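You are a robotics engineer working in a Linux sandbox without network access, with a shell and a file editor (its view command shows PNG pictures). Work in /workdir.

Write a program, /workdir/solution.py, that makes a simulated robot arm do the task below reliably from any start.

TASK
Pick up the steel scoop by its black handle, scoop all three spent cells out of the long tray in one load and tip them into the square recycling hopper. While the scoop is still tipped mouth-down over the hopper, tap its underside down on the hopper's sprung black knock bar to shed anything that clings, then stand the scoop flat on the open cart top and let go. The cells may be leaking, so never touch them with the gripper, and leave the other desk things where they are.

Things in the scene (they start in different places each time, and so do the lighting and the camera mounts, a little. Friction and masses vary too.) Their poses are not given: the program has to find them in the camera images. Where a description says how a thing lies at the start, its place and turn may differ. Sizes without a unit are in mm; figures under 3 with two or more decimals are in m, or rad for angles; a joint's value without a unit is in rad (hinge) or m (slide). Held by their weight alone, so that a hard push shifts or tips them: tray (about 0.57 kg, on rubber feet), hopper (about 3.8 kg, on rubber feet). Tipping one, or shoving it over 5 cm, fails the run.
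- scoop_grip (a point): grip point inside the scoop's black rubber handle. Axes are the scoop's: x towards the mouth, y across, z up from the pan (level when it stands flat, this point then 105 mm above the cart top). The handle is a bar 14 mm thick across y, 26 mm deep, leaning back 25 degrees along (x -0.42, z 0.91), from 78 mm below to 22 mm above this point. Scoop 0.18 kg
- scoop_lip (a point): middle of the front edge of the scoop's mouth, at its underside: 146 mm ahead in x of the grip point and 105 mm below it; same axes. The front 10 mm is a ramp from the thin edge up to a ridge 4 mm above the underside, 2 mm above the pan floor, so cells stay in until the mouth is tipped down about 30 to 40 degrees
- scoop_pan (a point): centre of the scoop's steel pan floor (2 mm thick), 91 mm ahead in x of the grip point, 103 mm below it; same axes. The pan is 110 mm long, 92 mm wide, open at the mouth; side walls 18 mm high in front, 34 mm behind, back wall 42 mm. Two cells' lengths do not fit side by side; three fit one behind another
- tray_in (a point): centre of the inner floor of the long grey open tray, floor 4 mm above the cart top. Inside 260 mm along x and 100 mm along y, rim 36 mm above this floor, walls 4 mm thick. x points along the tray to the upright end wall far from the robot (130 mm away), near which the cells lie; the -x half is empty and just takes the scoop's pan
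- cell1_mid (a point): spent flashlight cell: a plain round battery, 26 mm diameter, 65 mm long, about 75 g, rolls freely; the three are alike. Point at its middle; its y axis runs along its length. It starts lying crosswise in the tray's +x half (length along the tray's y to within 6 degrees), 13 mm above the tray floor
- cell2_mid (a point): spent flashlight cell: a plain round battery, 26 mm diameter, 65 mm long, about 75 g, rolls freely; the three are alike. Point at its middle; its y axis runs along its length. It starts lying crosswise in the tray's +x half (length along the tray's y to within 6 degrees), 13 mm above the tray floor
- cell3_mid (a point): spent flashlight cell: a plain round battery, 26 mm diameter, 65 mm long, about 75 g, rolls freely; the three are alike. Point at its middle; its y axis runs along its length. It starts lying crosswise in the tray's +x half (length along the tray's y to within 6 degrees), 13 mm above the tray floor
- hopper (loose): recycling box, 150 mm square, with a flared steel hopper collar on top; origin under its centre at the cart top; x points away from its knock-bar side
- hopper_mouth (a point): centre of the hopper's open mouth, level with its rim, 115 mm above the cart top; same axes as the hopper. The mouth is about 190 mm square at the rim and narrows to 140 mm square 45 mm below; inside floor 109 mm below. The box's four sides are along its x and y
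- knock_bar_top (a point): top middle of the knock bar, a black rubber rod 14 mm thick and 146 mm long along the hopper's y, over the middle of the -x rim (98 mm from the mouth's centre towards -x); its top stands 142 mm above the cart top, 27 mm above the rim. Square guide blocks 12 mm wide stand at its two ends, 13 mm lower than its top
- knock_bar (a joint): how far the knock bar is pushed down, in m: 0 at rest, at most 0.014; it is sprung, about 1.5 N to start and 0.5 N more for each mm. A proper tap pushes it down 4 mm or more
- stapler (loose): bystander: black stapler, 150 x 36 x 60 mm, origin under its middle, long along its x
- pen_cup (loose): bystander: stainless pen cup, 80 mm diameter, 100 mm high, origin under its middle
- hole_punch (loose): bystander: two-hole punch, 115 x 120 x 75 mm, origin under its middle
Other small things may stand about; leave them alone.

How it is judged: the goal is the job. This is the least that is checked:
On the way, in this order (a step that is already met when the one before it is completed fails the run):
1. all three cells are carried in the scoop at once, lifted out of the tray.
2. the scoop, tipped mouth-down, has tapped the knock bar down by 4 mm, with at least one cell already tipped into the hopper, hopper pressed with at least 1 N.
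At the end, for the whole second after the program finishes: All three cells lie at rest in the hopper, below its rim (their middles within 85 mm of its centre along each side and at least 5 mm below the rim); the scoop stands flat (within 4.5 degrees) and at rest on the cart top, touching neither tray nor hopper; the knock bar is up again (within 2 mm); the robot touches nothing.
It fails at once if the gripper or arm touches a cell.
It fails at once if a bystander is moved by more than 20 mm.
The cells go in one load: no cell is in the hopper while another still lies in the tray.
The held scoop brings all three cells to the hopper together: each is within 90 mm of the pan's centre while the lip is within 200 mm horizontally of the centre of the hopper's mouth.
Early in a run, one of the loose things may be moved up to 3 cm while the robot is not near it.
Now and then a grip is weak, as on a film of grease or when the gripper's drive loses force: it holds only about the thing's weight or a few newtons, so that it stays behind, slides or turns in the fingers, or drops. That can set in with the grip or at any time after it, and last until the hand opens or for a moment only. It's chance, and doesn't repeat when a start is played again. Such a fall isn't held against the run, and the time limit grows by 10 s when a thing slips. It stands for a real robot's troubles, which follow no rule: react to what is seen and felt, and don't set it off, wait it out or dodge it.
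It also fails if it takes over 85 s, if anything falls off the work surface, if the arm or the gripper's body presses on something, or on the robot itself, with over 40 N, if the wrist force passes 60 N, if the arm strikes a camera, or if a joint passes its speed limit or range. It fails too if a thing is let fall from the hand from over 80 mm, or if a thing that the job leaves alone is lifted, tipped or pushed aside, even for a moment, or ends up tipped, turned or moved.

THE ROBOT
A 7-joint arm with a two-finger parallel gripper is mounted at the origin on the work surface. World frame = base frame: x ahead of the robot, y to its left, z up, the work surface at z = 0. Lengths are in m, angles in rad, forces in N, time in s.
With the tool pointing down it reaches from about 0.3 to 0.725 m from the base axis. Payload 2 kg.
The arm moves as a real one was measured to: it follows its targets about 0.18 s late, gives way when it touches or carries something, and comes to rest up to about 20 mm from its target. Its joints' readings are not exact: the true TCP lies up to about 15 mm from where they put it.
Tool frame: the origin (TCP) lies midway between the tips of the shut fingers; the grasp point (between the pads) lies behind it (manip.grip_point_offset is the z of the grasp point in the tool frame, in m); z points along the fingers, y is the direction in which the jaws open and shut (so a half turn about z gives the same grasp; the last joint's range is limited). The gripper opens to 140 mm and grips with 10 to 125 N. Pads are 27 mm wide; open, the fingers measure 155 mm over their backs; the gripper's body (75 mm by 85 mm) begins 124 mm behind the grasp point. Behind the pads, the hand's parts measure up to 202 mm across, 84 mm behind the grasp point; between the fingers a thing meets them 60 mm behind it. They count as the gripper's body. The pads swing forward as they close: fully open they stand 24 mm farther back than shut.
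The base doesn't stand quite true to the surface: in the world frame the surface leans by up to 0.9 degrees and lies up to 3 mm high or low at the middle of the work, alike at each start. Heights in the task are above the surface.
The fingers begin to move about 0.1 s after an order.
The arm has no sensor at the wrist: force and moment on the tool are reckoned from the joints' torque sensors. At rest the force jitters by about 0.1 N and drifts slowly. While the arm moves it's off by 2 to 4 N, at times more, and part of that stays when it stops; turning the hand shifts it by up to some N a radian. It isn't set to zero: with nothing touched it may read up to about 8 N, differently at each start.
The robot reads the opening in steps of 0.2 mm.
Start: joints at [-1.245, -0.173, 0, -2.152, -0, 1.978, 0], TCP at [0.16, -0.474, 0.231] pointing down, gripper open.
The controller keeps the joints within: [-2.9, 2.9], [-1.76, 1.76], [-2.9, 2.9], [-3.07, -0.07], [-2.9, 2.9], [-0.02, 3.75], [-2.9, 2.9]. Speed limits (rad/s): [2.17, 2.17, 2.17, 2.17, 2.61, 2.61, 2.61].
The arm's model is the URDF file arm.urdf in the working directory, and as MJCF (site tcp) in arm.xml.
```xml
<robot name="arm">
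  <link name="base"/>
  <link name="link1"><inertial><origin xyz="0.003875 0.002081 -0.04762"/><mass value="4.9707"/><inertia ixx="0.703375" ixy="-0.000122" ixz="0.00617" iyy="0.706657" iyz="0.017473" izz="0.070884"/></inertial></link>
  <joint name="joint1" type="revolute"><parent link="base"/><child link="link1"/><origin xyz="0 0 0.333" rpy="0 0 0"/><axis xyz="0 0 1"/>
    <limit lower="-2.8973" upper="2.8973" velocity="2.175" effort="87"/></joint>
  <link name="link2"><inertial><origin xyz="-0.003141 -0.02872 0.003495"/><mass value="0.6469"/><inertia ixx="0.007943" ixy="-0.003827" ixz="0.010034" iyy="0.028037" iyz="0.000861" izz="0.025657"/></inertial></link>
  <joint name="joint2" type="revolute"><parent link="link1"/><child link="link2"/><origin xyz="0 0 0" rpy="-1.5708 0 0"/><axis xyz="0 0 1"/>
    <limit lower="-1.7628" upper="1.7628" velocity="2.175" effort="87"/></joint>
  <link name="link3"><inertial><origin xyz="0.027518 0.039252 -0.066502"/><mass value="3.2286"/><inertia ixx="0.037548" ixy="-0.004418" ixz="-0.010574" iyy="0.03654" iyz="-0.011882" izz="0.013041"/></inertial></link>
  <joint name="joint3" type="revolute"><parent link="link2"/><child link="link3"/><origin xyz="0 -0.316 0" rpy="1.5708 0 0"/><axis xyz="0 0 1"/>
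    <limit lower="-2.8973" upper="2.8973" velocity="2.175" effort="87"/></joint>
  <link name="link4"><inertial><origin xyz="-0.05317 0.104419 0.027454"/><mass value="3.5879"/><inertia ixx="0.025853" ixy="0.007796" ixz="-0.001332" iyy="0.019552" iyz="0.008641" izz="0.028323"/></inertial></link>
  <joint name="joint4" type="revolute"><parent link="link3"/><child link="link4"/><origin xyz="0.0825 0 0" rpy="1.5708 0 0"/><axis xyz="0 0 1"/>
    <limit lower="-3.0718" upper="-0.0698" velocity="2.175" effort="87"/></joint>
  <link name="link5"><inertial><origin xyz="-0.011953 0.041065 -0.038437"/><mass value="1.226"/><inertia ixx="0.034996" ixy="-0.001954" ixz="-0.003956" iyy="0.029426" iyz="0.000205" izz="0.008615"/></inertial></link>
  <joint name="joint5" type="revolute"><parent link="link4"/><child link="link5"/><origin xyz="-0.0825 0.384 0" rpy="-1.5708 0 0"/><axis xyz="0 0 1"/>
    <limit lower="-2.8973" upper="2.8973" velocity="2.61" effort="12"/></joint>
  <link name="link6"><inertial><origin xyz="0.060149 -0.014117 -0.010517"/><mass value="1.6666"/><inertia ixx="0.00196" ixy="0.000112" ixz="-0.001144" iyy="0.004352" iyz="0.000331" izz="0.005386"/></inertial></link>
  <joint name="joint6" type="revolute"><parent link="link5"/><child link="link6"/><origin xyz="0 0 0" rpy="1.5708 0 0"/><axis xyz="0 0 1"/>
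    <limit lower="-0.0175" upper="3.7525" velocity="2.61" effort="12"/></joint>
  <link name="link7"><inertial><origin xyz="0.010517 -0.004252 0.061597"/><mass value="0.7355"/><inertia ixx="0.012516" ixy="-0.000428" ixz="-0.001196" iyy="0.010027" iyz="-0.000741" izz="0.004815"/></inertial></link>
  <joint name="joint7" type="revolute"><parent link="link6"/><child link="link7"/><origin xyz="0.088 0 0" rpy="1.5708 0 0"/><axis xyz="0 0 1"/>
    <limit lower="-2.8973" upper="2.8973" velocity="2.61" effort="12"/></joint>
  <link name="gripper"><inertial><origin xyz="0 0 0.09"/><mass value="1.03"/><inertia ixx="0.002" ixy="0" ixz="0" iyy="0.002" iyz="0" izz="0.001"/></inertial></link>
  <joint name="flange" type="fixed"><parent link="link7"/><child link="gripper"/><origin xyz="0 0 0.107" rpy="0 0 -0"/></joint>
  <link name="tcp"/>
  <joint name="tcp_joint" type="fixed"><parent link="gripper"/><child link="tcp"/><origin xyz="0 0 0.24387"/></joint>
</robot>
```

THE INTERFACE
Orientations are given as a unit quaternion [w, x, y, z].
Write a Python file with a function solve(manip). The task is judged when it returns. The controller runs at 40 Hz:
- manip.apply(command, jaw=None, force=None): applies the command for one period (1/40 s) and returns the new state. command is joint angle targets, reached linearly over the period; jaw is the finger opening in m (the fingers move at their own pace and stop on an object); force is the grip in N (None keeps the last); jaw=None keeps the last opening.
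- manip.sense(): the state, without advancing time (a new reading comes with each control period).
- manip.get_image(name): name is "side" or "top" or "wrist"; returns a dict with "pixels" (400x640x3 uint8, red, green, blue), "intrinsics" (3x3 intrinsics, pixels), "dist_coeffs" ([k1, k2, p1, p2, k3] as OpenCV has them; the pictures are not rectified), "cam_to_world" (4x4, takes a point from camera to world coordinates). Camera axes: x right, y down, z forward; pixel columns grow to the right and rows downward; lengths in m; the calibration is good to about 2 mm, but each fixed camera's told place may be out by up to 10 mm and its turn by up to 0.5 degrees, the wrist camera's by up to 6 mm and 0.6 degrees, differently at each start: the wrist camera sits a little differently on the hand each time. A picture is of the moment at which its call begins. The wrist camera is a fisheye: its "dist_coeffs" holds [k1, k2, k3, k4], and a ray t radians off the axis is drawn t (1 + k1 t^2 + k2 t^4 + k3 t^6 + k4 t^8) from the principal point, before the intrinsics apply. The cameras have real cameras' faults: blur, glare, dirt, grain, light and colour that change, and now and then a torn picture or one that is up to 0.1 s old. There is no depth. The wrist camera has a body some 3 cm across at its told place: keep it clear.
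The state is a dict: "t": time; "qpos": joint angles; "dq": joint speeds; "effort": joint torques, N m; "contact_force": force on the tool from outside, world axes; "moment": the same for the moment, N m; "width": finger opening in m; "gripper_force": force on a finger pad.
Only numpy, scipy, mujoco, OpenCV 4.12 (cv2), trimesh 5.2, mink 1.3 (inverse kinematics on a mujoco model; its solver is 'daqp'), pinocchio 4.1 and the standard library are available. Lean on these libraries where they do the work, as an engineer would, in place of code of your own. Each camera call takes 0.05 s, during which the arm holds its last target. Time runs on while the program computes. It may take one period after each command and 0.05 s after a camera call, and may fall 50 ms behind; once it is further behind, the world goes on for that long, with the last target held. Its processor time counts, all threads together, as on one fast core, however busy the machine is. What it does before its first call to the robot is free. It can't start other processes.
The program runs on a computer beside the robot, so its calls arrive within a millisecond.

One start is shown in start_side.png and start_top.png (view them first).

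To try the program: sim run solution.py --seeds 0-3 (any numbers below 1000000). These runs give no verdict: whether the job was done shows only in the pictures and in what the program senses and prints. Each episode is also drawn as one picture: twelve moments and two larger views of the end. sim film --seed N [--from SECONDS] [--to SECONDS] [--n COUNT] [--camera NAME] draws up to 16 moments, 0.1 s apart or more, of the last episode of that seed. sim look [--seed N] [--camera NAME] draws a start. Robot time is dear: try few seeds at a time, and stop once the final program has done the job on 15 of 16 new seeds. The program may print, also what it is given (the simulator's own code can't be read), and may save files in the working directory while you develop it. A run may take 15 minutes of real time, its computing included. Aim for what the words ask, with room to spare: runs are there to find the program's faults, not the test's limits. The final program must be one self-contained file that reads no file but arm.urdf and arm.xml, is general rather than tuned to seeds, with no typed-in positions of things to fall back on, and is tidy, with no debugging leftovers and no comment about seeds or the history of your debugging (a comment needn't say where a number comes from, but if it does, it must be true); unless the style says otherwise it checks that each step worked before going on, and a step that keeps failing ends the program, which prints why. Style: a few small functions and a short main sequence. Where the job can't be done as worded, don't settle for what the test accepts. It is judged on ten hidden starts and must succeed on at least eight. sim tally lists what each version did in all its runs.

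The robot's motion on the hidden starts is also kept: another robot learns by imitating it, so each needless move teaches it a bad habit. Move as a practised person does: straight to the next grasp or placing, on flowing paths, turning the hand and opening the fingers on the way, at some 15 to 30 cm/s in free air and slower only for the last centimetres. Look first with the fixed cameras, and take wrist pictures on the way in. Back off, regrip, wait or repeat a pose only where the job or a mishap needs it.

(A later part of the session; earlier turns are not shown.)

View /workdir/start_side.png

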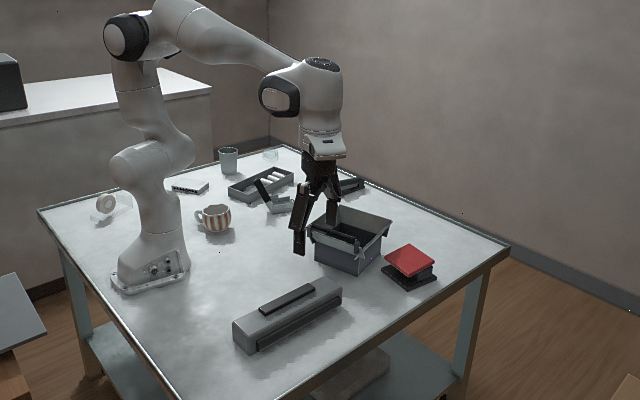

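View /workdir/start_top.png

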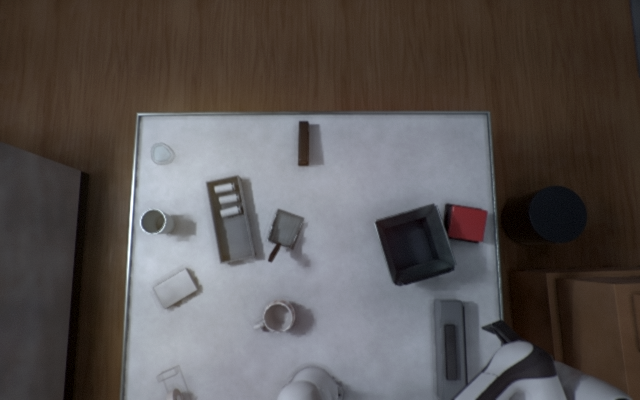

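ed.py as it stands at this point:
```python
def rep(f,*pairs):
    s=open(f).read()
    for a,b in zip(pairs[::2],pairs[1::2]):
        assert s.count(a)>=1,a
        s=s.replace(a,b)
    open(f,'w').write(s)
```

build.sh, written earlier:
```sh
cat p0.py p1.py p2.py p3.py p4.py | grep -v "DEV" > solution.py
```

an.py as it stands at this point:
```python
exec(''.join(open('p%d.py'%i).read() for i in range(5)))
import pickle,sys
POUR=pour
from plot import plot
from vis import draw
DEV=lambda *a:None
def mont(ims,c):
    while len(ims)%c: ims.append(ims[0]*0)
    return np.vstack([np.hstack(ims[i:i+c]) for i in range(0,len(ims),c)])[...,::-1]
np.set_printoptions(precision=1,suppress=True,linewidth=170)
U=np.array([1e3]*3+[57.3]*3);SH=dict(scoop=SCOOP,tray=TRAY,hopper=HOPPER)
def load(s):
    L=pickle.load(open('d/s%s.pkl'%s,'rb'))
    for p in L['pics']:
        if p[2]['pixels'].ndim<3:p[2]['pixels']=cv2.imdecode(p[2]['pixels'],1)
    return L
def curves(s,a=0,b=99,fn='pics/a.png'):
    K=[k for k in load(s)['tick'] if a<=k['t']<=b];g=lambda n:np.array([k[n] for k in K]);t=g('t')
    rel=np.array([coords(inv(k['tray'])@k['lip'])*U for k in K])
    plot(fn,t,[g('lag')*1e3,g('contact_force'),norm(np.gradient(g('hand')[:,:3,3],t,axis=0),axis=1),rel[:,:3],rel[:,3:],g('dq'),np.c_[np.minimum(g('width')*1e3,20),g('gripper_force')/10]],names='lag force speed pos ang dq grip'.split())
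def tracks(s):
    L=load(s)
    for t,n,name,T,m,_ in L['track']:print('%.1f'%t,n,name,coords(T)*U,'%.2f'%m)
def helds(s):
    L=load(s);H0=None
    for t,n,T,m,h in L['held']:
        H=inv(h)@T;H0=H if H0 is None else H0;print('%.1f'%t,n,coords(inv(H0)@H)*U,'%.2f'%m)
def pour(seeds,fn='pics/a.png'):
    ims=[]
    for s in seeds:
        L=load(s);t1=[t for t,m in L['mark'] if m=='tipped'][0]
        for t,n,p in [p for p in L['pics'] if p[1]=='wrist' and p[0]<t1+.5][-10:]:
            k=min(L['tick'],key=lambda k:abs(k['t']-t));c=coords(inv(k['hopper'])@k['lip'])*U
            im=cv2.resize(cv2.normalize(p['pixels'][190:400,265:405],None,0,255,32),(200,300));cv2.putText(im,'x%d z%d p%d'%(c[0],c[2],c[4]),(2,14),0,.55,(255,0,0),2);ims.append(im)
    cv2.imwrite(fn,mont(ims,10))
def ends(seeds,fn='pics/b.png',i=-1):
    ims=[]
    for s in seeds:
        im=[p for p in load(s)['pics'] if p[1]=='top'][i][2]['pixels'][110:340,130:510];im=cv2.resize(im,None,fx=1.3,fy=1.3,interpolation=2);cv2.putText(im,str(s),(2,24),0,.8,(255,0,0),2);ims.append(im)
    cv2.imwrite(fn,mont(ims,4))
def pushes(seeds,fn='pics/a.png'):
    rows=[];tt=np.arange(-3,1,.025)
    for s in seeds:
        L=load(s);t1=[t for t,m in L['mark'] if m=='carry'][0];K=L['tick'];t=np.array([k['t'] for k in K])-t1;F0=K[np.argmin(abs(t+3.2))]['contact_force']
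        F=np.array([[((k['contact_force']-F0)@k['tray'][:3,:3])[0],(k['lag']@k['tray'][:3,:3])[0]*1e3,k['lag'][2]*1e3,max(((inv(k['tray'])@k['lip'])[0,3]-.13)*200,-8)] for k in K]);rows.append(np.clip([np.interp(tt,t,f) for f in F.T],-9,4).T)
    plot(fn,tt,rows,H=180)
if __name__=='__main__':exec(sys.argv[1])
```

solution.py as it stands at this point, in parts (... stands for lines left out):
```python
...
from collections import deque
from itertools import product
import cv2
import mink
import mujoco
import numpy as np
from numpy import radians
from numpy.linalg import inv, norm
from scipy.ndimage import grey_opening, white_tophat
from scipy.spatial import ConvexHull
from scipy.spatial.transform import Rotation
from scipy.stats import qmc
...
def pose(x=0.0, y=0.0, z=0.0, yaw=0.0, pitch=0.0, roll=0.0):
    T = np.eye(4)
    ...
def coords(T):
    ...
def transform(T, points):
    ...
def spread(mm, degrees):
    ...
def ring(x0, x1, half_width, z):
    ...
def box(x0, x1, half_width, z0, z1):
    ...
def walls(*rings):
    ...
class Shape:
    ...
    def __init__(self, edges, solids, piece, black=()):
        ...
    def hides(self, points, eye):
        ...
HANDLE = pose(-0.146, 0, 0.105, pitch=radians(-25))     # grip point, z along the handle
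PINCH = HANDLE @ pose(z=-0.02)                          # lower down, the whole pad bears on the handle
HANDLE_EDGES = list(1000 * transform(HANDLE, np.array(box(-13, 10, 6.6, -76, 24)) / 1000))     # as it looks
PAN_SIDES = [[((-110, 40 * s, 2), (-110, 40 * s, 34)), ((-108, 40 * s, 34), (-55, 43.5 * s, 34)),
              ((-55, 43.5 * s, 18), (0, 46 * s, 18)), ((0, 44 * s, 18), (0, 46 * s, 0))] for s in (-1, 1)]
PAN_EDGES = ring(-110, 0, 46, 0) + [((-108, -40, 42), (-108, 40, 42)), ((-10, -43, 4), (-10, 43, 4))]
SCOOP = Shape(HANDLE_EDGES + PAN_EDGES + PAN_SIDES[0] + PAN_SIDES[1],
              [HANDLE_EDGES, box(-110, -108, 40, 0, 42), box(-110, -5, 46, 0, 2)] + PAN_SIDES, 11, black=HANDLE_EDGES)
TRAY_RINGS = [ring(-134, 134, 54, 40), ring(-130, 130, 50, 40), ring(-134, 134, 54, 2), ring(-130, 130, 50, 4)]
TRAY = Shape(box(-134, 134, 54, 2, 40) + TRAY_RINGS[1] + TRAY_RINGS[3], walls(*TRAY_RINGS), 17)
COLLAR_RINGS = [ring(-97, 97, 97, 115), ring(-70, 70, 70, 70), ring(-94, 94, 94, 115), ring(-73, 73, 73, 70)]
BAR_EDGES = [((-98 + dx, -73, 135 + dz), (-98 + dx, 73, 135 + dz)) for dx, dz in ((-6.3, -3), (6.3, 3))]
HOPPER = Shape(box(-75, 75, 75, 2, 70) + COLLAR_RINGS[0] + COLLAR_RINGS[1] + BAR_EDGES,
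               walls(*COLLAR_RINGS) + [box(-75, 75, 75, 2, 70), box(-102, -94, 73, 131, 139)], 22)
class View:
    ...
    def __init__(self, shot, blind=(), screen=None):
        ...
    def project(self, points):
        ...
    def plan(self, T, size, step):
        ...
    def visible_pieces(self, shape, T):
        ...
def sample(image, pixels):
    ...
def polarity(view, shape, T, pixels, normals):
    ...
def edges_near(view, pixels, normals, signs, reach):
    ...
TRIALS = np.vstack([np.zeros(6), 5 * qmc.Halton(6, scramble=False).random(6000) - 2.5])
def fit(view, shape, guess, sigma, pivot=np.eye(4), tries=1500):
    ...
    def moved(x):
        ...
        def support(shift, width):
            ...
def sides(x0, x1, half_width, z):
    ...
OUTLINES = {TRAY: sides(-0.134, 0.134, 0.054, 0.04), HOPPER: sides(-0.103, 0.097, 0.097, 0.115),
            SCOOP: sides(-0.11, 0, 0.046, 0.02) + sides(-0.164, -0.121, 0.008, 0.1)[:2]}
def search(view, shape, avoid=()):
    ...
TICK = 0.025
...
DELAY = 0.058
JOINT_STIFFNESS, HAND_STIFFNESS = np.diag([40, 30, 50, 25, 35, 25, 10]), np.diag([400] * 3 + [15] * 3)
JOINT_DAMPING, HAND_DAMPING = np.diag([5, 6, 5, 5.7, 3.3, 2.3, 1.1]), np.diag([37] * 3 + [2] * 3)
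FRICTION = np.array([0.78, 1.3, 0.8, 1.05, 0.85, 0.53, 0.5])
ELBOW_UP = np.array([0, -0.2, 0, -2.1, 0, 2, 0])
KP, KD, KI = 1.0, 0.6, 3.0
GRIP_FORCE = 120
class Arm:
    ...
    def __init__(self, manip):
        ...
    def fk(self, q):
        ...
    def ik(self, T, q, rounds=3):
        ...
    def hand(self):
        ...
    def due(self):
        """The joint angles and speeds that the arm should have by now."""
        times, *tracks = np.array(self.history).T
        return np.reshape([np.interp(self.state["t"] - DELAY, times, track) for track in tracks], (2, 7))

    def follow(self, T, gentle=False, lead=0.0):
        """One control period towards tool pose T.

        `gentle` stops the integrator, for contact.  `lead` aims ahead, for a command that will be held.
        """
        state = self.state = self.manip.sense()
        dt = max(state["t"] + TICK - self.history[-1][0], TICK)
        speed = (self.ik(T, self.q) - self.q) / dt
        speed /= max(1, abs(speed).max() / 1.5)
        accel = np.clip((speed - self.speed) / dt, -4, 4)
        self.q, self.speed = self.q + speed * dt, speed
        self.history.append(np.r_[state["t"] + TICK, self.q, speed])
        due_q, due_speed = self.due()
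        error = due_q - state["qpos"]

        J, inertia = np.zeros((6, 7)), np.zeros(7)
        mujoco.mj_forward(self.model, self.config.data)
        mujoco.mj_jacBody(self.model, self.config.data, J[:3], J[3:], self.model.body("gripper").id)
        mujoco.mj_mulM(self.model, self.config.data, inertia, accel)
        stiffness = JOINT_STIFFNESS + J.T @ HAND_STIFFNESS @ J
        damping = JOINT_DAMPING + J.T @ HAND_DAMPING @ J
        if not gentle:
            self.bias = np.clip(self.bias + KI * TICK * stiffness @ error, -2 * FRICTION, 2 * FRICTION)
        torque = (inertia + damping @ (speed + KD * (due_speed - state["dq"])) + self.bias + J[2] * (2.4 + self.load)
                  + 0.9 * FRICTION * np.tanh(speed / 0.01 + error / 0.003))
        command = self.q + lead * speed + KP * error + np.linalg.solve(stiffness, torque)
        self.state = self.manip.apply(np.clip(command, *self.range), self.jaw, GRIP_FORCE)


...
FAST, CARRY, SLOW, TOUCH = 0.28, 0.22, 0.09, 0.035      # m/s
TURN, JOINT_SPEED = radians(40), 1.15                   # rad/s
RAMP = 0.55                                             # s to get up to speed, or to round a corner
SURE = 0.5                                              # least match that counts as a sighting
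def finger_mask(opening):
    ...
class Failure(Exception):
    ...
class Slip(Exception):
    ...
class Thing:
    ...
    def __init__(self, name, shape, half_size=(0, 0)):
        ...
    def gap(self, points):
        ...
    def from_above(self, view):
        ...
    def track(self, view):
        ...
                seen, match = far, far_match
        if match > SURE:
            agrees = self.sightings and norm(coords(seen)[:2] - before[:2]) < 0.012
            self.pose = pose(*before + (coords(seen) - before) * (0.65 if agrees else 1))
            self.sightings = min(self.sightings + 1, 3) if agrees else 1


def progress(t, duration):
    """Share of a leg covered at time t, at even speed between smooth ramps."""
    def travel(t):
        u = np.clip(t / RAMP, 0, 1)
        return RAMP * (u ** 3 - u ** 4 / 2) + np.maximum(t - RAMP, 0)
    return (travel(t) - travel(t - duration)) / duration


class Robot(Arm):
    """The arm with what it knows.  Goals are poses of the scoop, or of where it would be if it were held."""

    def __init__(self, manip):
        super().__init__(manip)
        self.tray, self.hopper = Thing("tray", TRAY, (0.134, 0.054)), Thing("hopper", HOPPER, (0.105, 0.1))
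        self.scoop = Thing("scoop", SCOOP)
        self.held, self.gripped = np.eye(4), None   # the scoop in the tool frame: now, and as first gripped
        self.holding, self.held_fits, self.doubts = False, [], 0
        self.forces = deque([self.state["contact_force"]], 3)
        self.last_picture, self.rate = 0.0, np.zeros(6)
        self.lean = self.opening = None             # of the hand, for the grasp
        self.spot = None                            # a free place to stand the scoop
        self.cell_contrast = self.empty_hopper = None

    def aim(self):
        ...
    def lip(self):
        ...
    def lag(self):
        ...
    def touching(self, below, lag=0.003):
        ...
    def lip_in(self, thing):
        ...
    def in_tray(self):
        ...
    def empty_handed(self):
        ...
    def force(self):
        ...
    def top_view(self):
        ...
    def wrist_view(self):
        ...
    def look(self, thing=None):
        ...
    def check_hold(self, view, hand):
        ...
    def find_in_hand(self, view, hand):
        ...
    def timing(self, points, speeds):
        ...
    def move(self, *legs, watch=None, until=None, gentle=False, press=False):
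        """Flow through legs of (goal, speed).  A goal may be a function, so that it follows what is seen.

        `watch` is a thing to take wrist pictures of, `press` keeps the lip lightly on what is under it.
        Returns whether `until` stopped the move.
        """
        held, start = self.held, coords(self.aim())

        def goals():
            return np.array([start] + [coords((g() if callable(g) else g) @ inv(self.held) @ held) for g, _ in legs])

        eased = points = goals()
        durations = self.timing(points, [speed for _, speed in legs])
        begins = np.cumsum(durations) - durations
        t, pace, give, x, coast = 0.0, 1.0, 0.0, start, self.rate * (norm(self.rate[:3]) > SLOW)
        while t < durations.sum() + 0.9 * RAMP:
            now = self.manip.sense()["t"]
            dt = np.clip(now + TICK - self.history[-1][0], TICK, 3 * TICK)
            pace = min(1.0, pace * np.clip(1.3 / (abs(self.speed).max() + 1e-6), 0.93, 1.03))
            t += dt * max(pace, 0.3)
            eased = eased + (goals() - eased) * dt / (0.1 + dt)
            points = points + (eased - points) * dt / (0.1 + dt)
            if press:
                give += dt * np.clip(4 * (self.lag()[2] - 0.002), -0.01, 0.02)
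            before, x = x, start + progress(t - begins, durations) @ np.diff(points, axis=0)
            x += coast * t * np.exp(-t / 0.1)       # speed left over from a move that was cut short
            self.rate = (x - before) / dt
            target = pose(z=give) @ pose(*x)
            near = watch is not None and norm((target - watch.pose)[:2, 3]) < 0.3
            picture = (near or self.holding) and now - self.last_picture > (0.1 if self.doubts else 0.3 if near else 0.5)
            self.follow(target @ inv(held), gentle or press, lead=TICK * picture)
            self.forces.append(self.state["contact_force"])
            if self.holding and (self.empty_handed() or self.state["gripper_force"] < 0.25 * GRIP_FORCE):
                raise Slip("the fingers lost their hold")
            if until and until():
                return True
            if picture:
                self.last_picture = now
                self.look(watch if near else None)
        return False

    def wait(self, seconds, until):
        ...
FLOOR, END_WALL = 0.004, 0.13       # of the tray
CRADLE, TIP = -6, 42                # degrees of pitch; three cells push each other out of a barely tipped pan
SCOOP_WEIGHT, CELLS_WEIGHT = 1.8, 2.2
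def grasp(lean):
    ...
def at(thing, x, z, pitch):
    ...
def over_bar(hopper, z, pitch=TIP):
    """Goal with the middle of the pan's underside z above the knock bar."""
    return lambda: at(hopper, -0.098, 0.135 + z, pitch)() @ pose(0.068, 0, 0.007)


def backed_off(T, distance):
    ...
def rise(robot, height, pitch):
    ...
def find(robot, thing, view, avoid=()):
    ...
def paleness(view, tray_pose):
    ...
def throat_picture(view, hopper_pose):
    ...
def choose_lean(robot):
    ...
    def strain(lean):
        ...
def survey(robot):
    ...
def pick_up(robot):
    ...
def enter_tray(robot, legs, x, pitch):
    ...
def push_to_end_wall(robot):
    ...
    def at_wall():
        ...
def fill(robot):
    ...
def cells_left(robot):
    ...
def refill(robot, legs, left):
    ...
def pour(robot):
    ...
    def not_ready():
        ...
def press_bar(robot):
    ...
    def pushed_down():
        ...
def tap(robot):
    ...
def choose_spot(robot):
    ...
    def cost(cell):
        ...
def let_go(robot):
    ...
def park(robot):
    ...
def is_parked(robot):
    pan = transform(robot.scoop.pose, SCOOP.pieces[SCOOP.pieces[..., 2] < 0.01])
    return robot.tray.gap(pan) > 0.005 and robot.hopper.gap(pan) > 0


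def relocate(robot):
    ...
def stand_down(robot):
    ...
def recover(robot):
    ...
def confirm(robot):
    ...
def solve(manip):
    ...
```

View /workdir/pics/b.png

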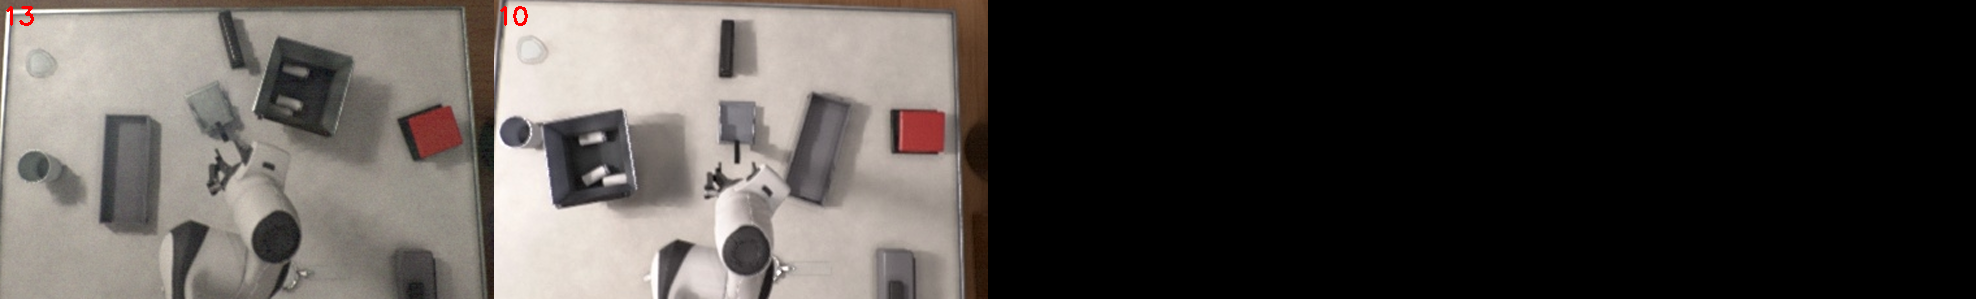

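```bash
cd /workdir; python3 - <<'E'
from ed import rep
def between(f,a,b,new):
    s=open(f).read();i=s.index(a);j=s.index(b,i);open(f,'w').write(s[:i]+new+s[j:])
between('p3.py','def progress','class Robot','''class Path:
    """Straight legs between pose coordinates, run at even speed, their smooth ramps overlapping at the corners."""

    def __init__(self, points, durations, coast):
        self.points = self.eased = points
        self.durations, self.begins = durations, np.cumsum(durations) - durations
        self.coast = coast      # speed left over from a move that was cut short
        self.t, self.x, self.rate = 0.0, points[0], coast

    def done(self):
        return self.t >= self.durations.sum() + 0.9 * RAMP

    def advance(self, dt, pace, points):
        """The pose dt later, easing over to `points` if they have changed."""
        def travel(t):
            u = np.clip(t / RAMP, 0, 1)
            return RAMP * (u ** 3 - u ** 4 / 2) + np.maximum(t - RAMP, 0)

        self.t += dt * pace
        self.eased = self.eased + (points - self.eased) * dt / (0.1 + dt)
        self.points = self.points + (self.eased - self.points) * dt / (0.1 + dt)
        shares = (travel(self.t - self.begins) - travel(self.t - self.begins - self.durations)) / self.durations
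        x = points[0] + shares @ np.diff(self.points, axis=0) + self.coast * self.t * np.exp(-self.t / 0.1)
        self.x, self.rate = x, (x - self.x) / dt
        return pose(*x)


''')
between('p3.py','        eased = points = goals()','            self.follow(target @','''        path = Path(goals(), self.timing(goals(), [speed for _, speed in legs]), self.coast)
        pace, give = 1.0, 0.0
        while not path.done():
            now = self.manip.sense()["t"]
            dt = np.clip(now + TICK - self.history[-1][0], TICK, 3 * TICK)
            pace = np.clip(pace * np.clip(1.3 / (abs(self.speed).max() + 1e-6), 0.93, 1.03), 0.3, 1)
            if press:
                give += dt * np.clip(4 * (self.lag()[2] - 0.002), -0.01, 0.02)
            target = pose(z=give) @ path.advance(dt, pace, goals())
            self.coast = path.rate * (norm(path.rate[:3]) > SLOW)
            near = watch is not None and norm((target - watch.pose)[:2, 3]) < 0.3
            interval = 0.1 if self.doubts else 0.3 if near else 0.5
            picture = (near or self.holding) and now - self.last_picture > interval
''')
rep('p3.py','self.last_picture, self.rate =','self.last_picture, self.coast =')
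rep('p4.py',"Goal with the middle of the pan's underside z above","Goal with the pan's underside, a little behind its middle, z above","    return robot.tray.gap(pan)","    return robot.tray.gap(pan)")
rep('p2.py','''the integrator, for contact.''','''the integrator, for contact.''')
E
sh build.sh; awk 'length>120' solution.py; python3 an.py "
for s in (8,10,11,12,13,14,15):
  L=load(s);m={b:a for a,b in L['mark'][::-1]};K=L['tick']
  f=lambda a,b,c:round(max([k['lag'][2] for k in K if a<k['t']<b and c(k['lip'][2,3])] or [0])*1e3,1)
  zo=[k['lip'][2,3] for k in K if k['t']<=m['open']][-1];zp=[k['lip'][2,3] for k in K if k['t']<=m['push']][-1]
  print(s,f(0,m['close'],lambda z:z<.1),f(m['lift']+1.5,m['push'],lambda z:zp+.002<z<.06),f(m['park'],m['open'],lambda z:zo+.002<z<zo+.025),'min held',round(min(h[3] for h in L['held']),2))"
cat > fin.py <<'E'
import re,cv2,numpy as np
ims=[]
for s,f in re.findall(r'seed (\d+) drawn, picture: (\S+)',open('out.txt').read()):
    im=cv2.imread(f)[790:1090,690:1180].copy();cv2.putText(im,s,(2,24),0,.8,(0,0,255),2);ims.append(im)
while len(ims)%4:ims.append(ims[0]*0)
cv2.imwrite('pics/b.png',np.vstack([np.hstack(ims[i:i+4]) for i in range(0,len(ims),4)]))
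E
sim run solution.py --seeds 100-107 > out.txt; grep -v 'drawn\|printed' out.txt | sed 's/(forces.*limit)//'; python3 fin.py; sim tally | tail -2
```

View /workdir/pics/b.png

```text
8 0.3 0.4 1.1 min held 0.58
10 0.4 0.8 0.0 min held 0.57
11 1.1 0.2 1.4 min held 0.61
12 1.0 1.1 0.2 min held 0.59
13 0.6 0.6 2.3 min held 0.62
14 0.6 1.1 0.7 min held 0.64
15 0.4 0.7 0.8 min held 0.58
seed 100: ran (23.56 s, 0.33 s of it while the program computed)
  peaks : {'wrist_N': 9.15, 'joint_speed': 0.52}
    Tapped the knock bar down by about 13 mm.
    Done: 2.9 cells' worth shows in the hopper.
seed 101: ran (26.27 s, 0.29 s of it while the program computed)
  peaks : {'wrist_N': 6.98, 'joint_speed': 0.61}
    Tapped the knock bar down by about 10 mm.
    Done: 3.2 cells' worth shows in the hopper.
seed 102: ran (33.82 s, 0.28 s of it while the program computed)
  peaks : {'wrist_N': 10.37, 'joint_speed': 0.54}
    Taking a new grip: the fingers lost their hold.
    Tapped the knock bar down by about 15 mm.
    Done: 2.8 cells' worth shows in the hopper.
seed 103: ran (24.37 s, 0.27 s of it while the program computed)
  peaks : {'wrist_N': 6.76, 'joint_speed': 0.45}
    Tapped the knock bar down by about 7 mm.
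    Done: 3.2 cells' worth shows in the hopper.
seed 104: ran (23.07 s, 0.25 s of it while the program computed)
  peaks : {'wrist_N': 7.01, 'joint_speed': 0.52}
    Tapped the knock bar down by about 11 mm.
    Done: 2.7 cells' worth shows in the hopper.
seed 105: ran (23.67 s, 0.3 s of it while the program computed)
  peaks : {'wrist_N': 6.55, 'joint_speed': 0.53}
    Tapped the knock bar down by about 8 mm.
    Done: 2.7 cells' worth shows in the hopper.
seed 106: ran (24.9 s, 0.25 s of it while the program computed)
  peaks : {'wrist_N': 6.3, 'joint_speed': 0.5}
    Tapped the knock bar down by about 11 mm.
    Done: 3.3 cells' worth shows in the hopper.
seed 107: ran (24.16 s, 0.26 s of it while the program computed)
  peaks : {'wrist_N': 9.65, 'joint_speed': 0.5}
    Tapped the knock bar down by about 10 mm.
    Done: 3.0 cells' worth shows in the hopper.
8 run
version 15, try.py: 1 runs, on seeds 10; peak wrist force 8 N, highest fall 28 mm, largest shift of a thing to be left alone 0 mm
version 16, solution.py as it stands: 8 runs, on seeds 100-107; peak wrist force 10 N, highest fall 45 mm, largest shift of a thing to be left alone 0 mm
```

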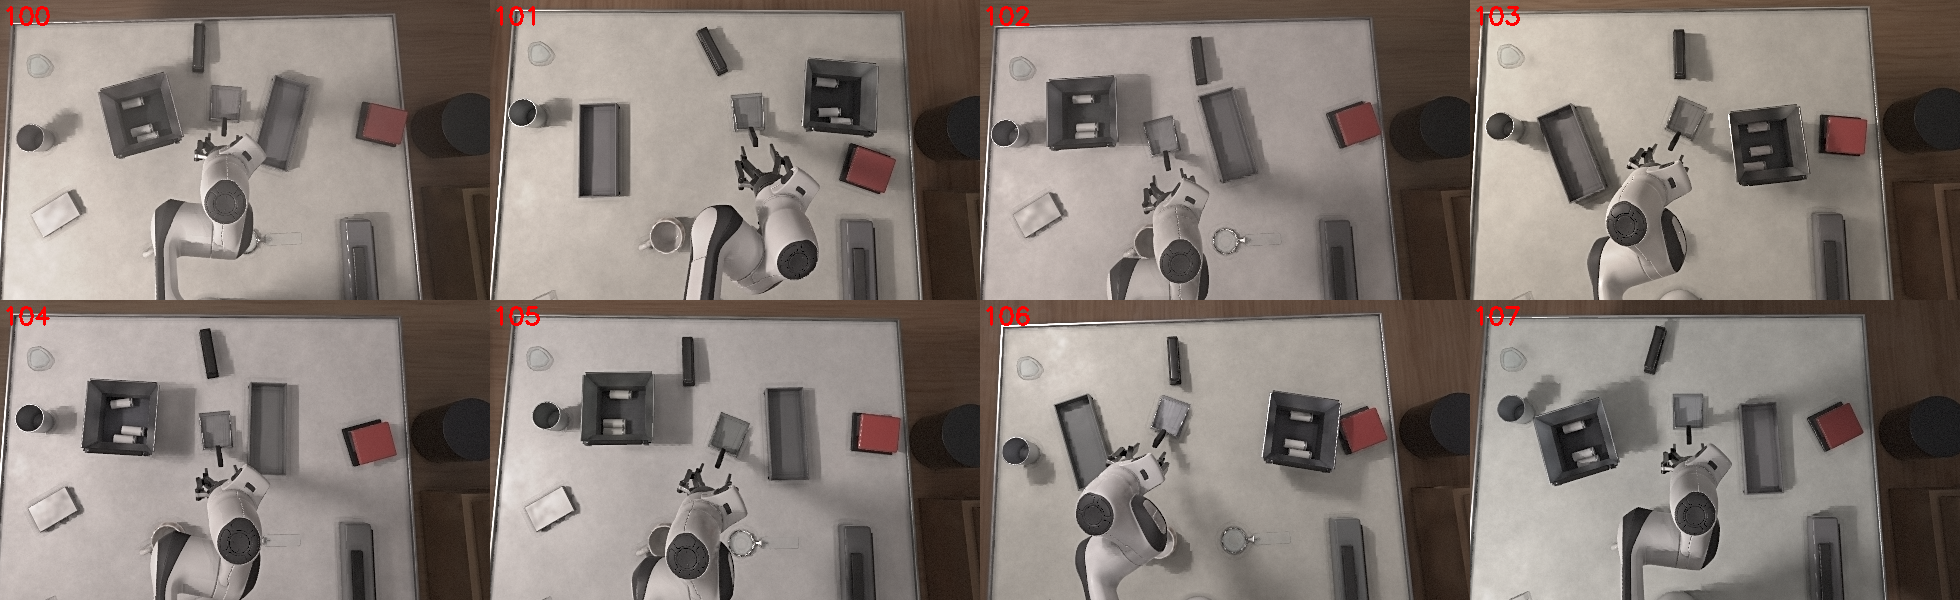

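```bash
cd /workdir; sim run solution.py --seeds 108-115 > out.txt; grep -v 'drawn\|printed' out.txt | sed 's/(forces.*limit)//'; python3 fin.py; sim tally | tail -1; cp $(sim film --seed 104 --from 17 --to 23 --n 4 --camera top | sed 's/.*: //') pics/c.png;  cp $(sim film --seed 102 --from 4 --to 33 --n 16 --camera side | sed 's/.*: //') pics/a.png
```

View /workdir/pics/b.png

View /workdir/pics/c.png

View /workdir/pics/a.png

```text
seed 108: ran (23.8 s, 0.28 s of it while the program computed)
  peaks : {'wrist_N': 5.96, 'joint_speed': 0.51}
    Tapped the knock bar down by about 7 mm.
    Done: 2.7 cells' worth shows in the hopper.
seed 109: ran (24.86 s, 0.23 s of it while the program computed)
  peaks : {'wrist_N': 7.57, 'joint_speed': 0.43}
    Tapped the knock bar down by about 11 mm.
    Done: 3.1 cells' worth shows in the hopper.
seed 110: ran (24.75 s, 0.28 s of it while the program computed)
  peaks : {'wrist_N': 6.11, 'joint_speed': 0.43}
    Tapped the knock bar down by about 10 mm.
    Done: 3.2 cells' worth shows in the hopper.
seed 111: ran (23.81 s, 0.28 s of it while the program computed)
  peaks : {'wrist_N': 6.26, 'joint_speed': 0.52}
    Tapped the knock bar down by about 10 mm.
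    Done: 3.1 cells' worth shows in the hopper.
seed 112: ran (23.99 s, 0.22 s of it while the program computed)
  peaks : {'wrist_N': 6.76, 'joint_speed': 0.44}
    Tapped the knock bar down by about 9 mm.
    Done: 3.2 cells' worth shows in the hopper.
seed 113: ran (24.77 s, 0.25 s of it while the program computed)
  peaks : {'wrist_N': 6.28, 'joint_speed': 0.55}
    Tapped the knock bar down by about 10 mm.
    Done: 3.1 cells' worth shows in the hopper.
seed 114: ran (24.3 s, 0.25 s of it while the program computed)
  peaks : {'wrist_N': 6.58, 'joint_speed': 0.5}
    Tapped the knock bar down by about 10 mm.
    Done: 3.3 cells' worth shows in the hopper.
seed 115: ran (24.02 s, 0.25 s of it while the program computed)
  peaks : {'wrist_N': 10.58, 'joint_speed': 0.43}
    Tapped the knock bar down by about 15 mm.
    Done: 3.1 cells' worth shows in the hopper.
8 run
version 16, solution.py as it stands: 16 runs, on seeds 100-115; peak wrist force 11 N, highest fall 46 mm, largest shift of a thing to be left alone 0 mm
```

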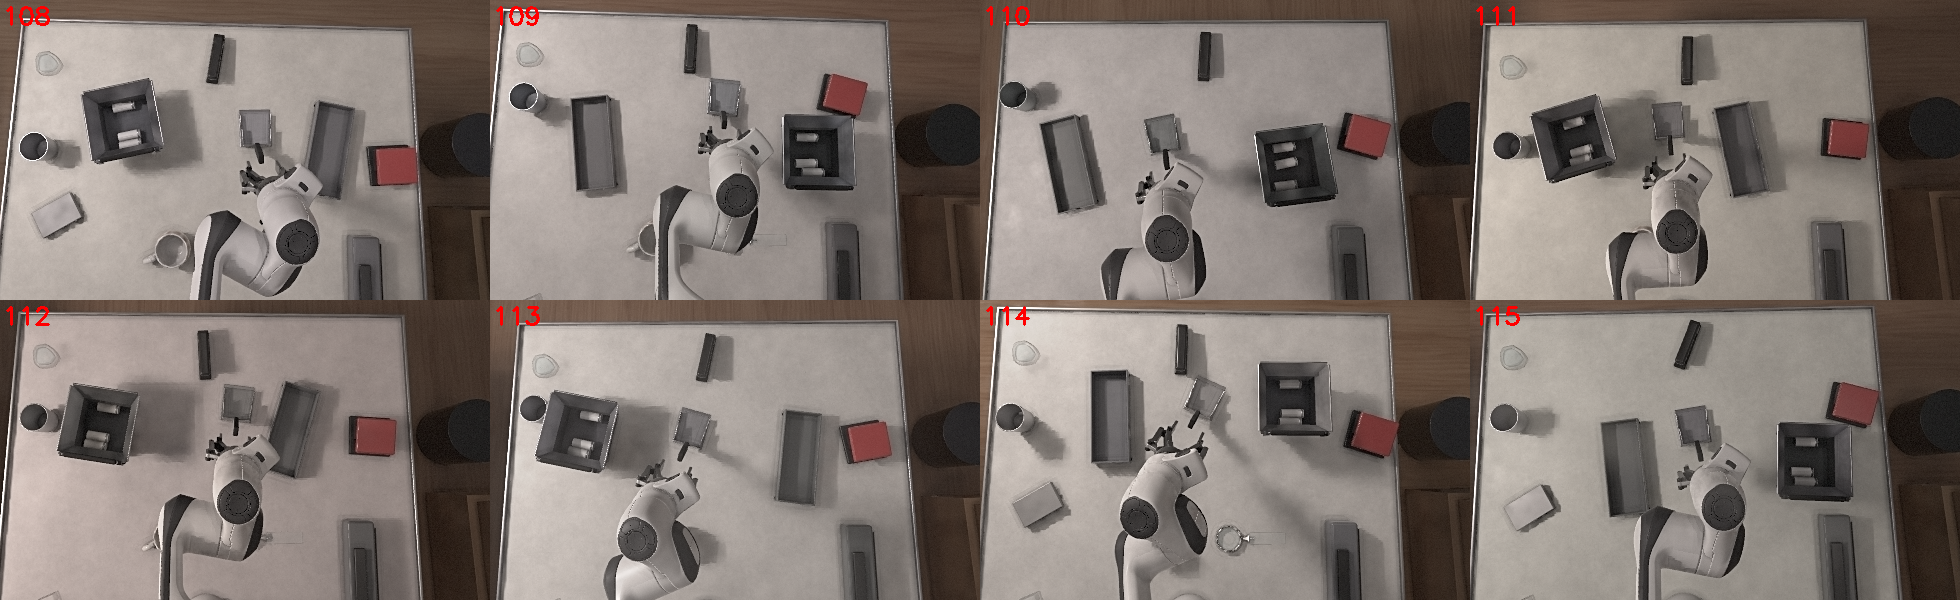

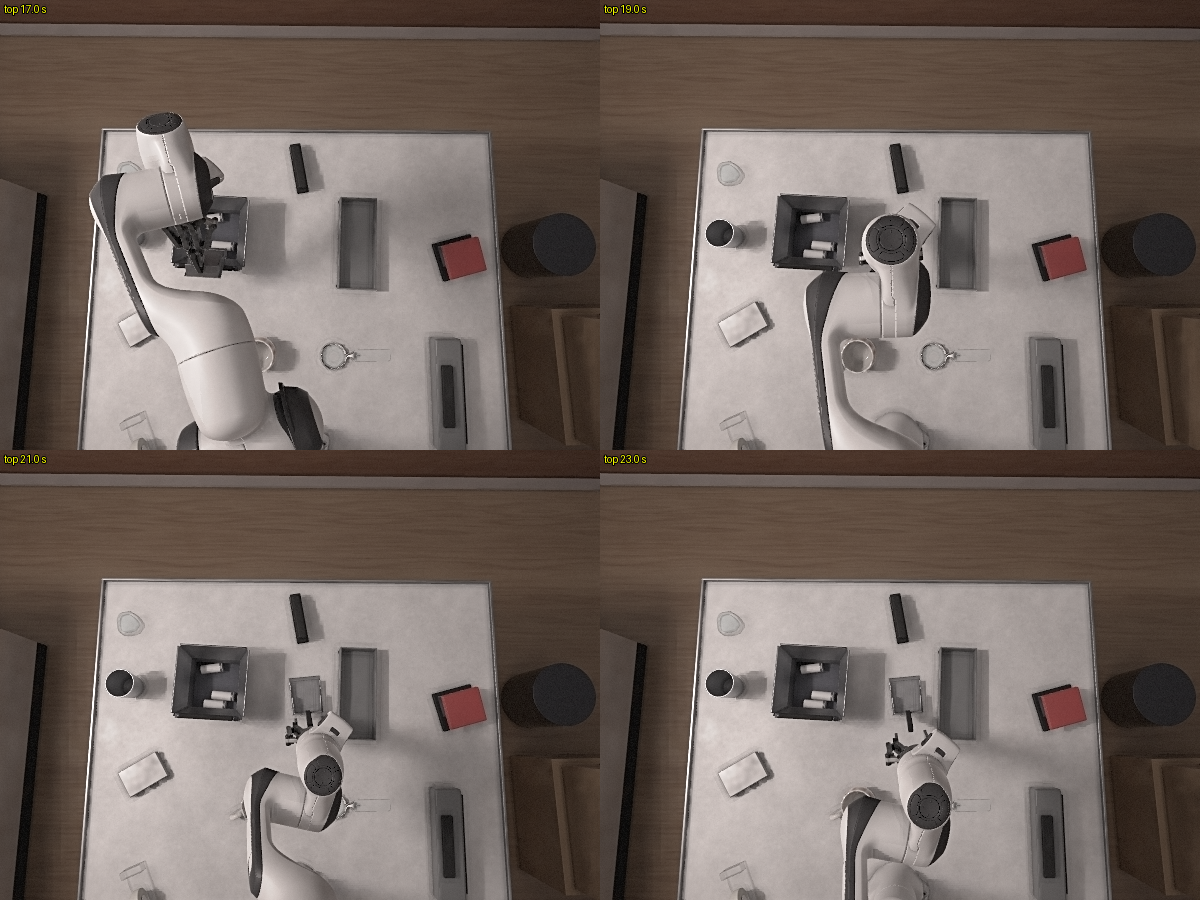

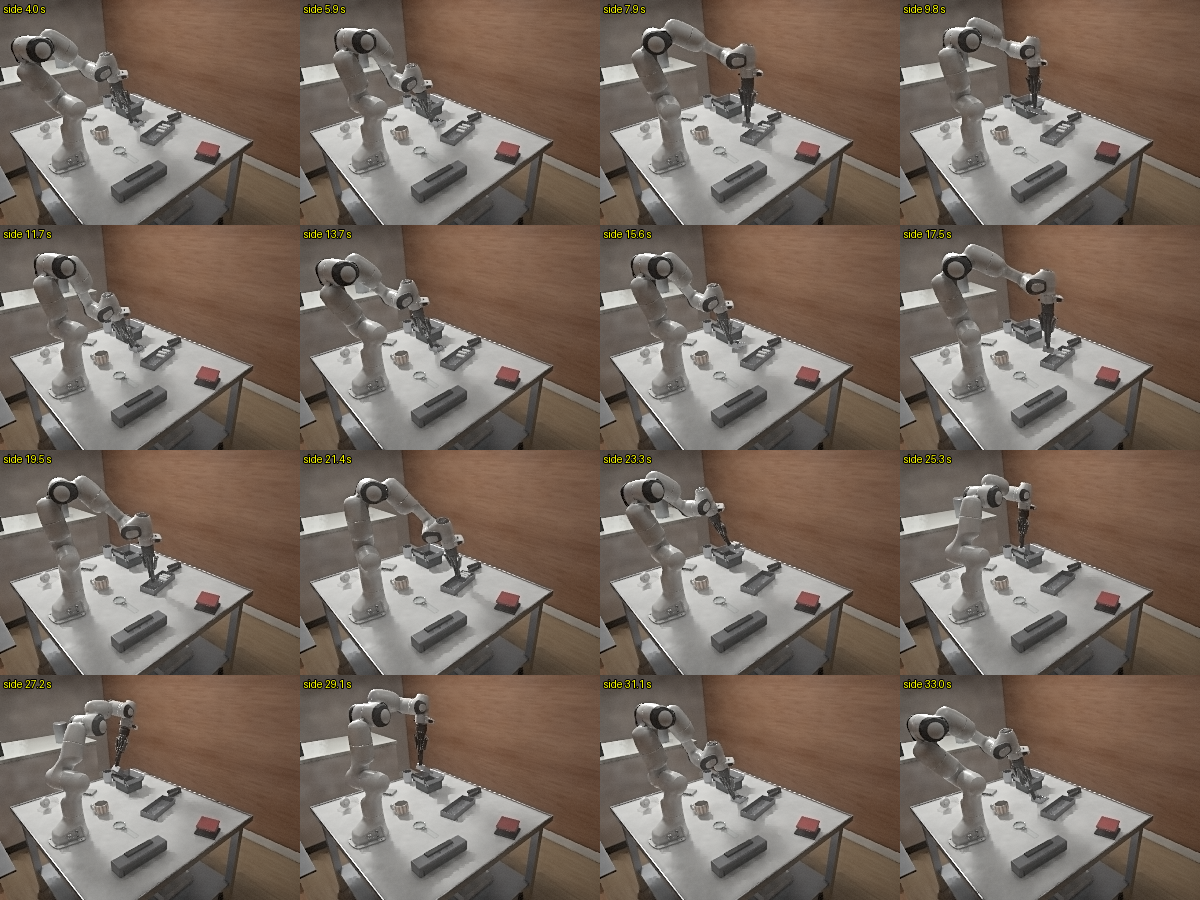

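```bash
cd /workdir; grep -nE "DEV|pickle|open\(|[sS]eed|from_xml" solution.py; wc -l solution.py; sim tally | cut -c1-170; mkdir -p dev; for f in *.py *.sh *.tmpl o1 o2 out.txt; do [ $f = solution.py ] || mv $f dev/; done; rm -rf d __pycache__; ls
```

```text
266:        self.model = mujoco.MjModel.from_xml_path("arm.xml")
889 solution.py
versions 1-4: 21 runs
version 5, try.py: 4 runs, on seeds 0-3; peak wrist force 8 N, highest fall 142 mm, largest shift of a thing to be left alone 0 mm
version 6, try.py: 6 runs, on seeds 2-7; peak wrist force 10 N, highest fall 46 mm, largest shift of a thing to be left alone 0 mm
version 7, try.py: 8 runs, on seeds 8-15; peak wrist force 10 N, highest fall 44 mm, largest shift of a thing to be left alone 0 mm
version 8, try.py: 1 runs, on seeds 3; peak wrist force 8 N, highest fall 37 mm, largest shift of a thing to be left alone 0 mm
version 9, try.py: 1 runs, on seeds 4; peak wrist force 8 N, highest fall 38 mm, largest shift of a thing to be left alone 0 mm
version 10, try.py: 1 runs, on seeds 7; peak wrist force 7 N, highest fall 0 mm, largest shift of a thing to be left alone 0 mm
version 11, try.py: 1 runs, on seeds 4; peak wrist force 6 N, highest fall 31 mm, largest shift of a thing to be left alone 0 mm
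version 12, try.py: 1 runs, on seeds 7; peak wrist force 6 N, highest fall 38 mm, largest shift of a thing to be left alone 0 mm
version 13, try.py: 1 runs, on seeds 9; peak wrist force 8 N, highest fall 39 mm, largest shift of a thing to be left alone 0 mm
version 14, try.py: 1 runs, on seeds 13; peak wrist force 10 N, highest fall 44 mm, largest shift of a thing to be left alone 0 mm
version 15, try.py: 1 runs, on seeds 10; peak wrist force 8 N, highest fall 28 mm, largest shift of a thing to be left alone 0 mm
version 16, solution.py as it stands: 16 runs, on seeds 100-115; peak wrist force 11 N, highest fall 46 mm, largest shift of a thing to be left alone 0 mm
arm.urdf
arm.xml
dev
pics
solution.py
start_side.png
start_top.png
```

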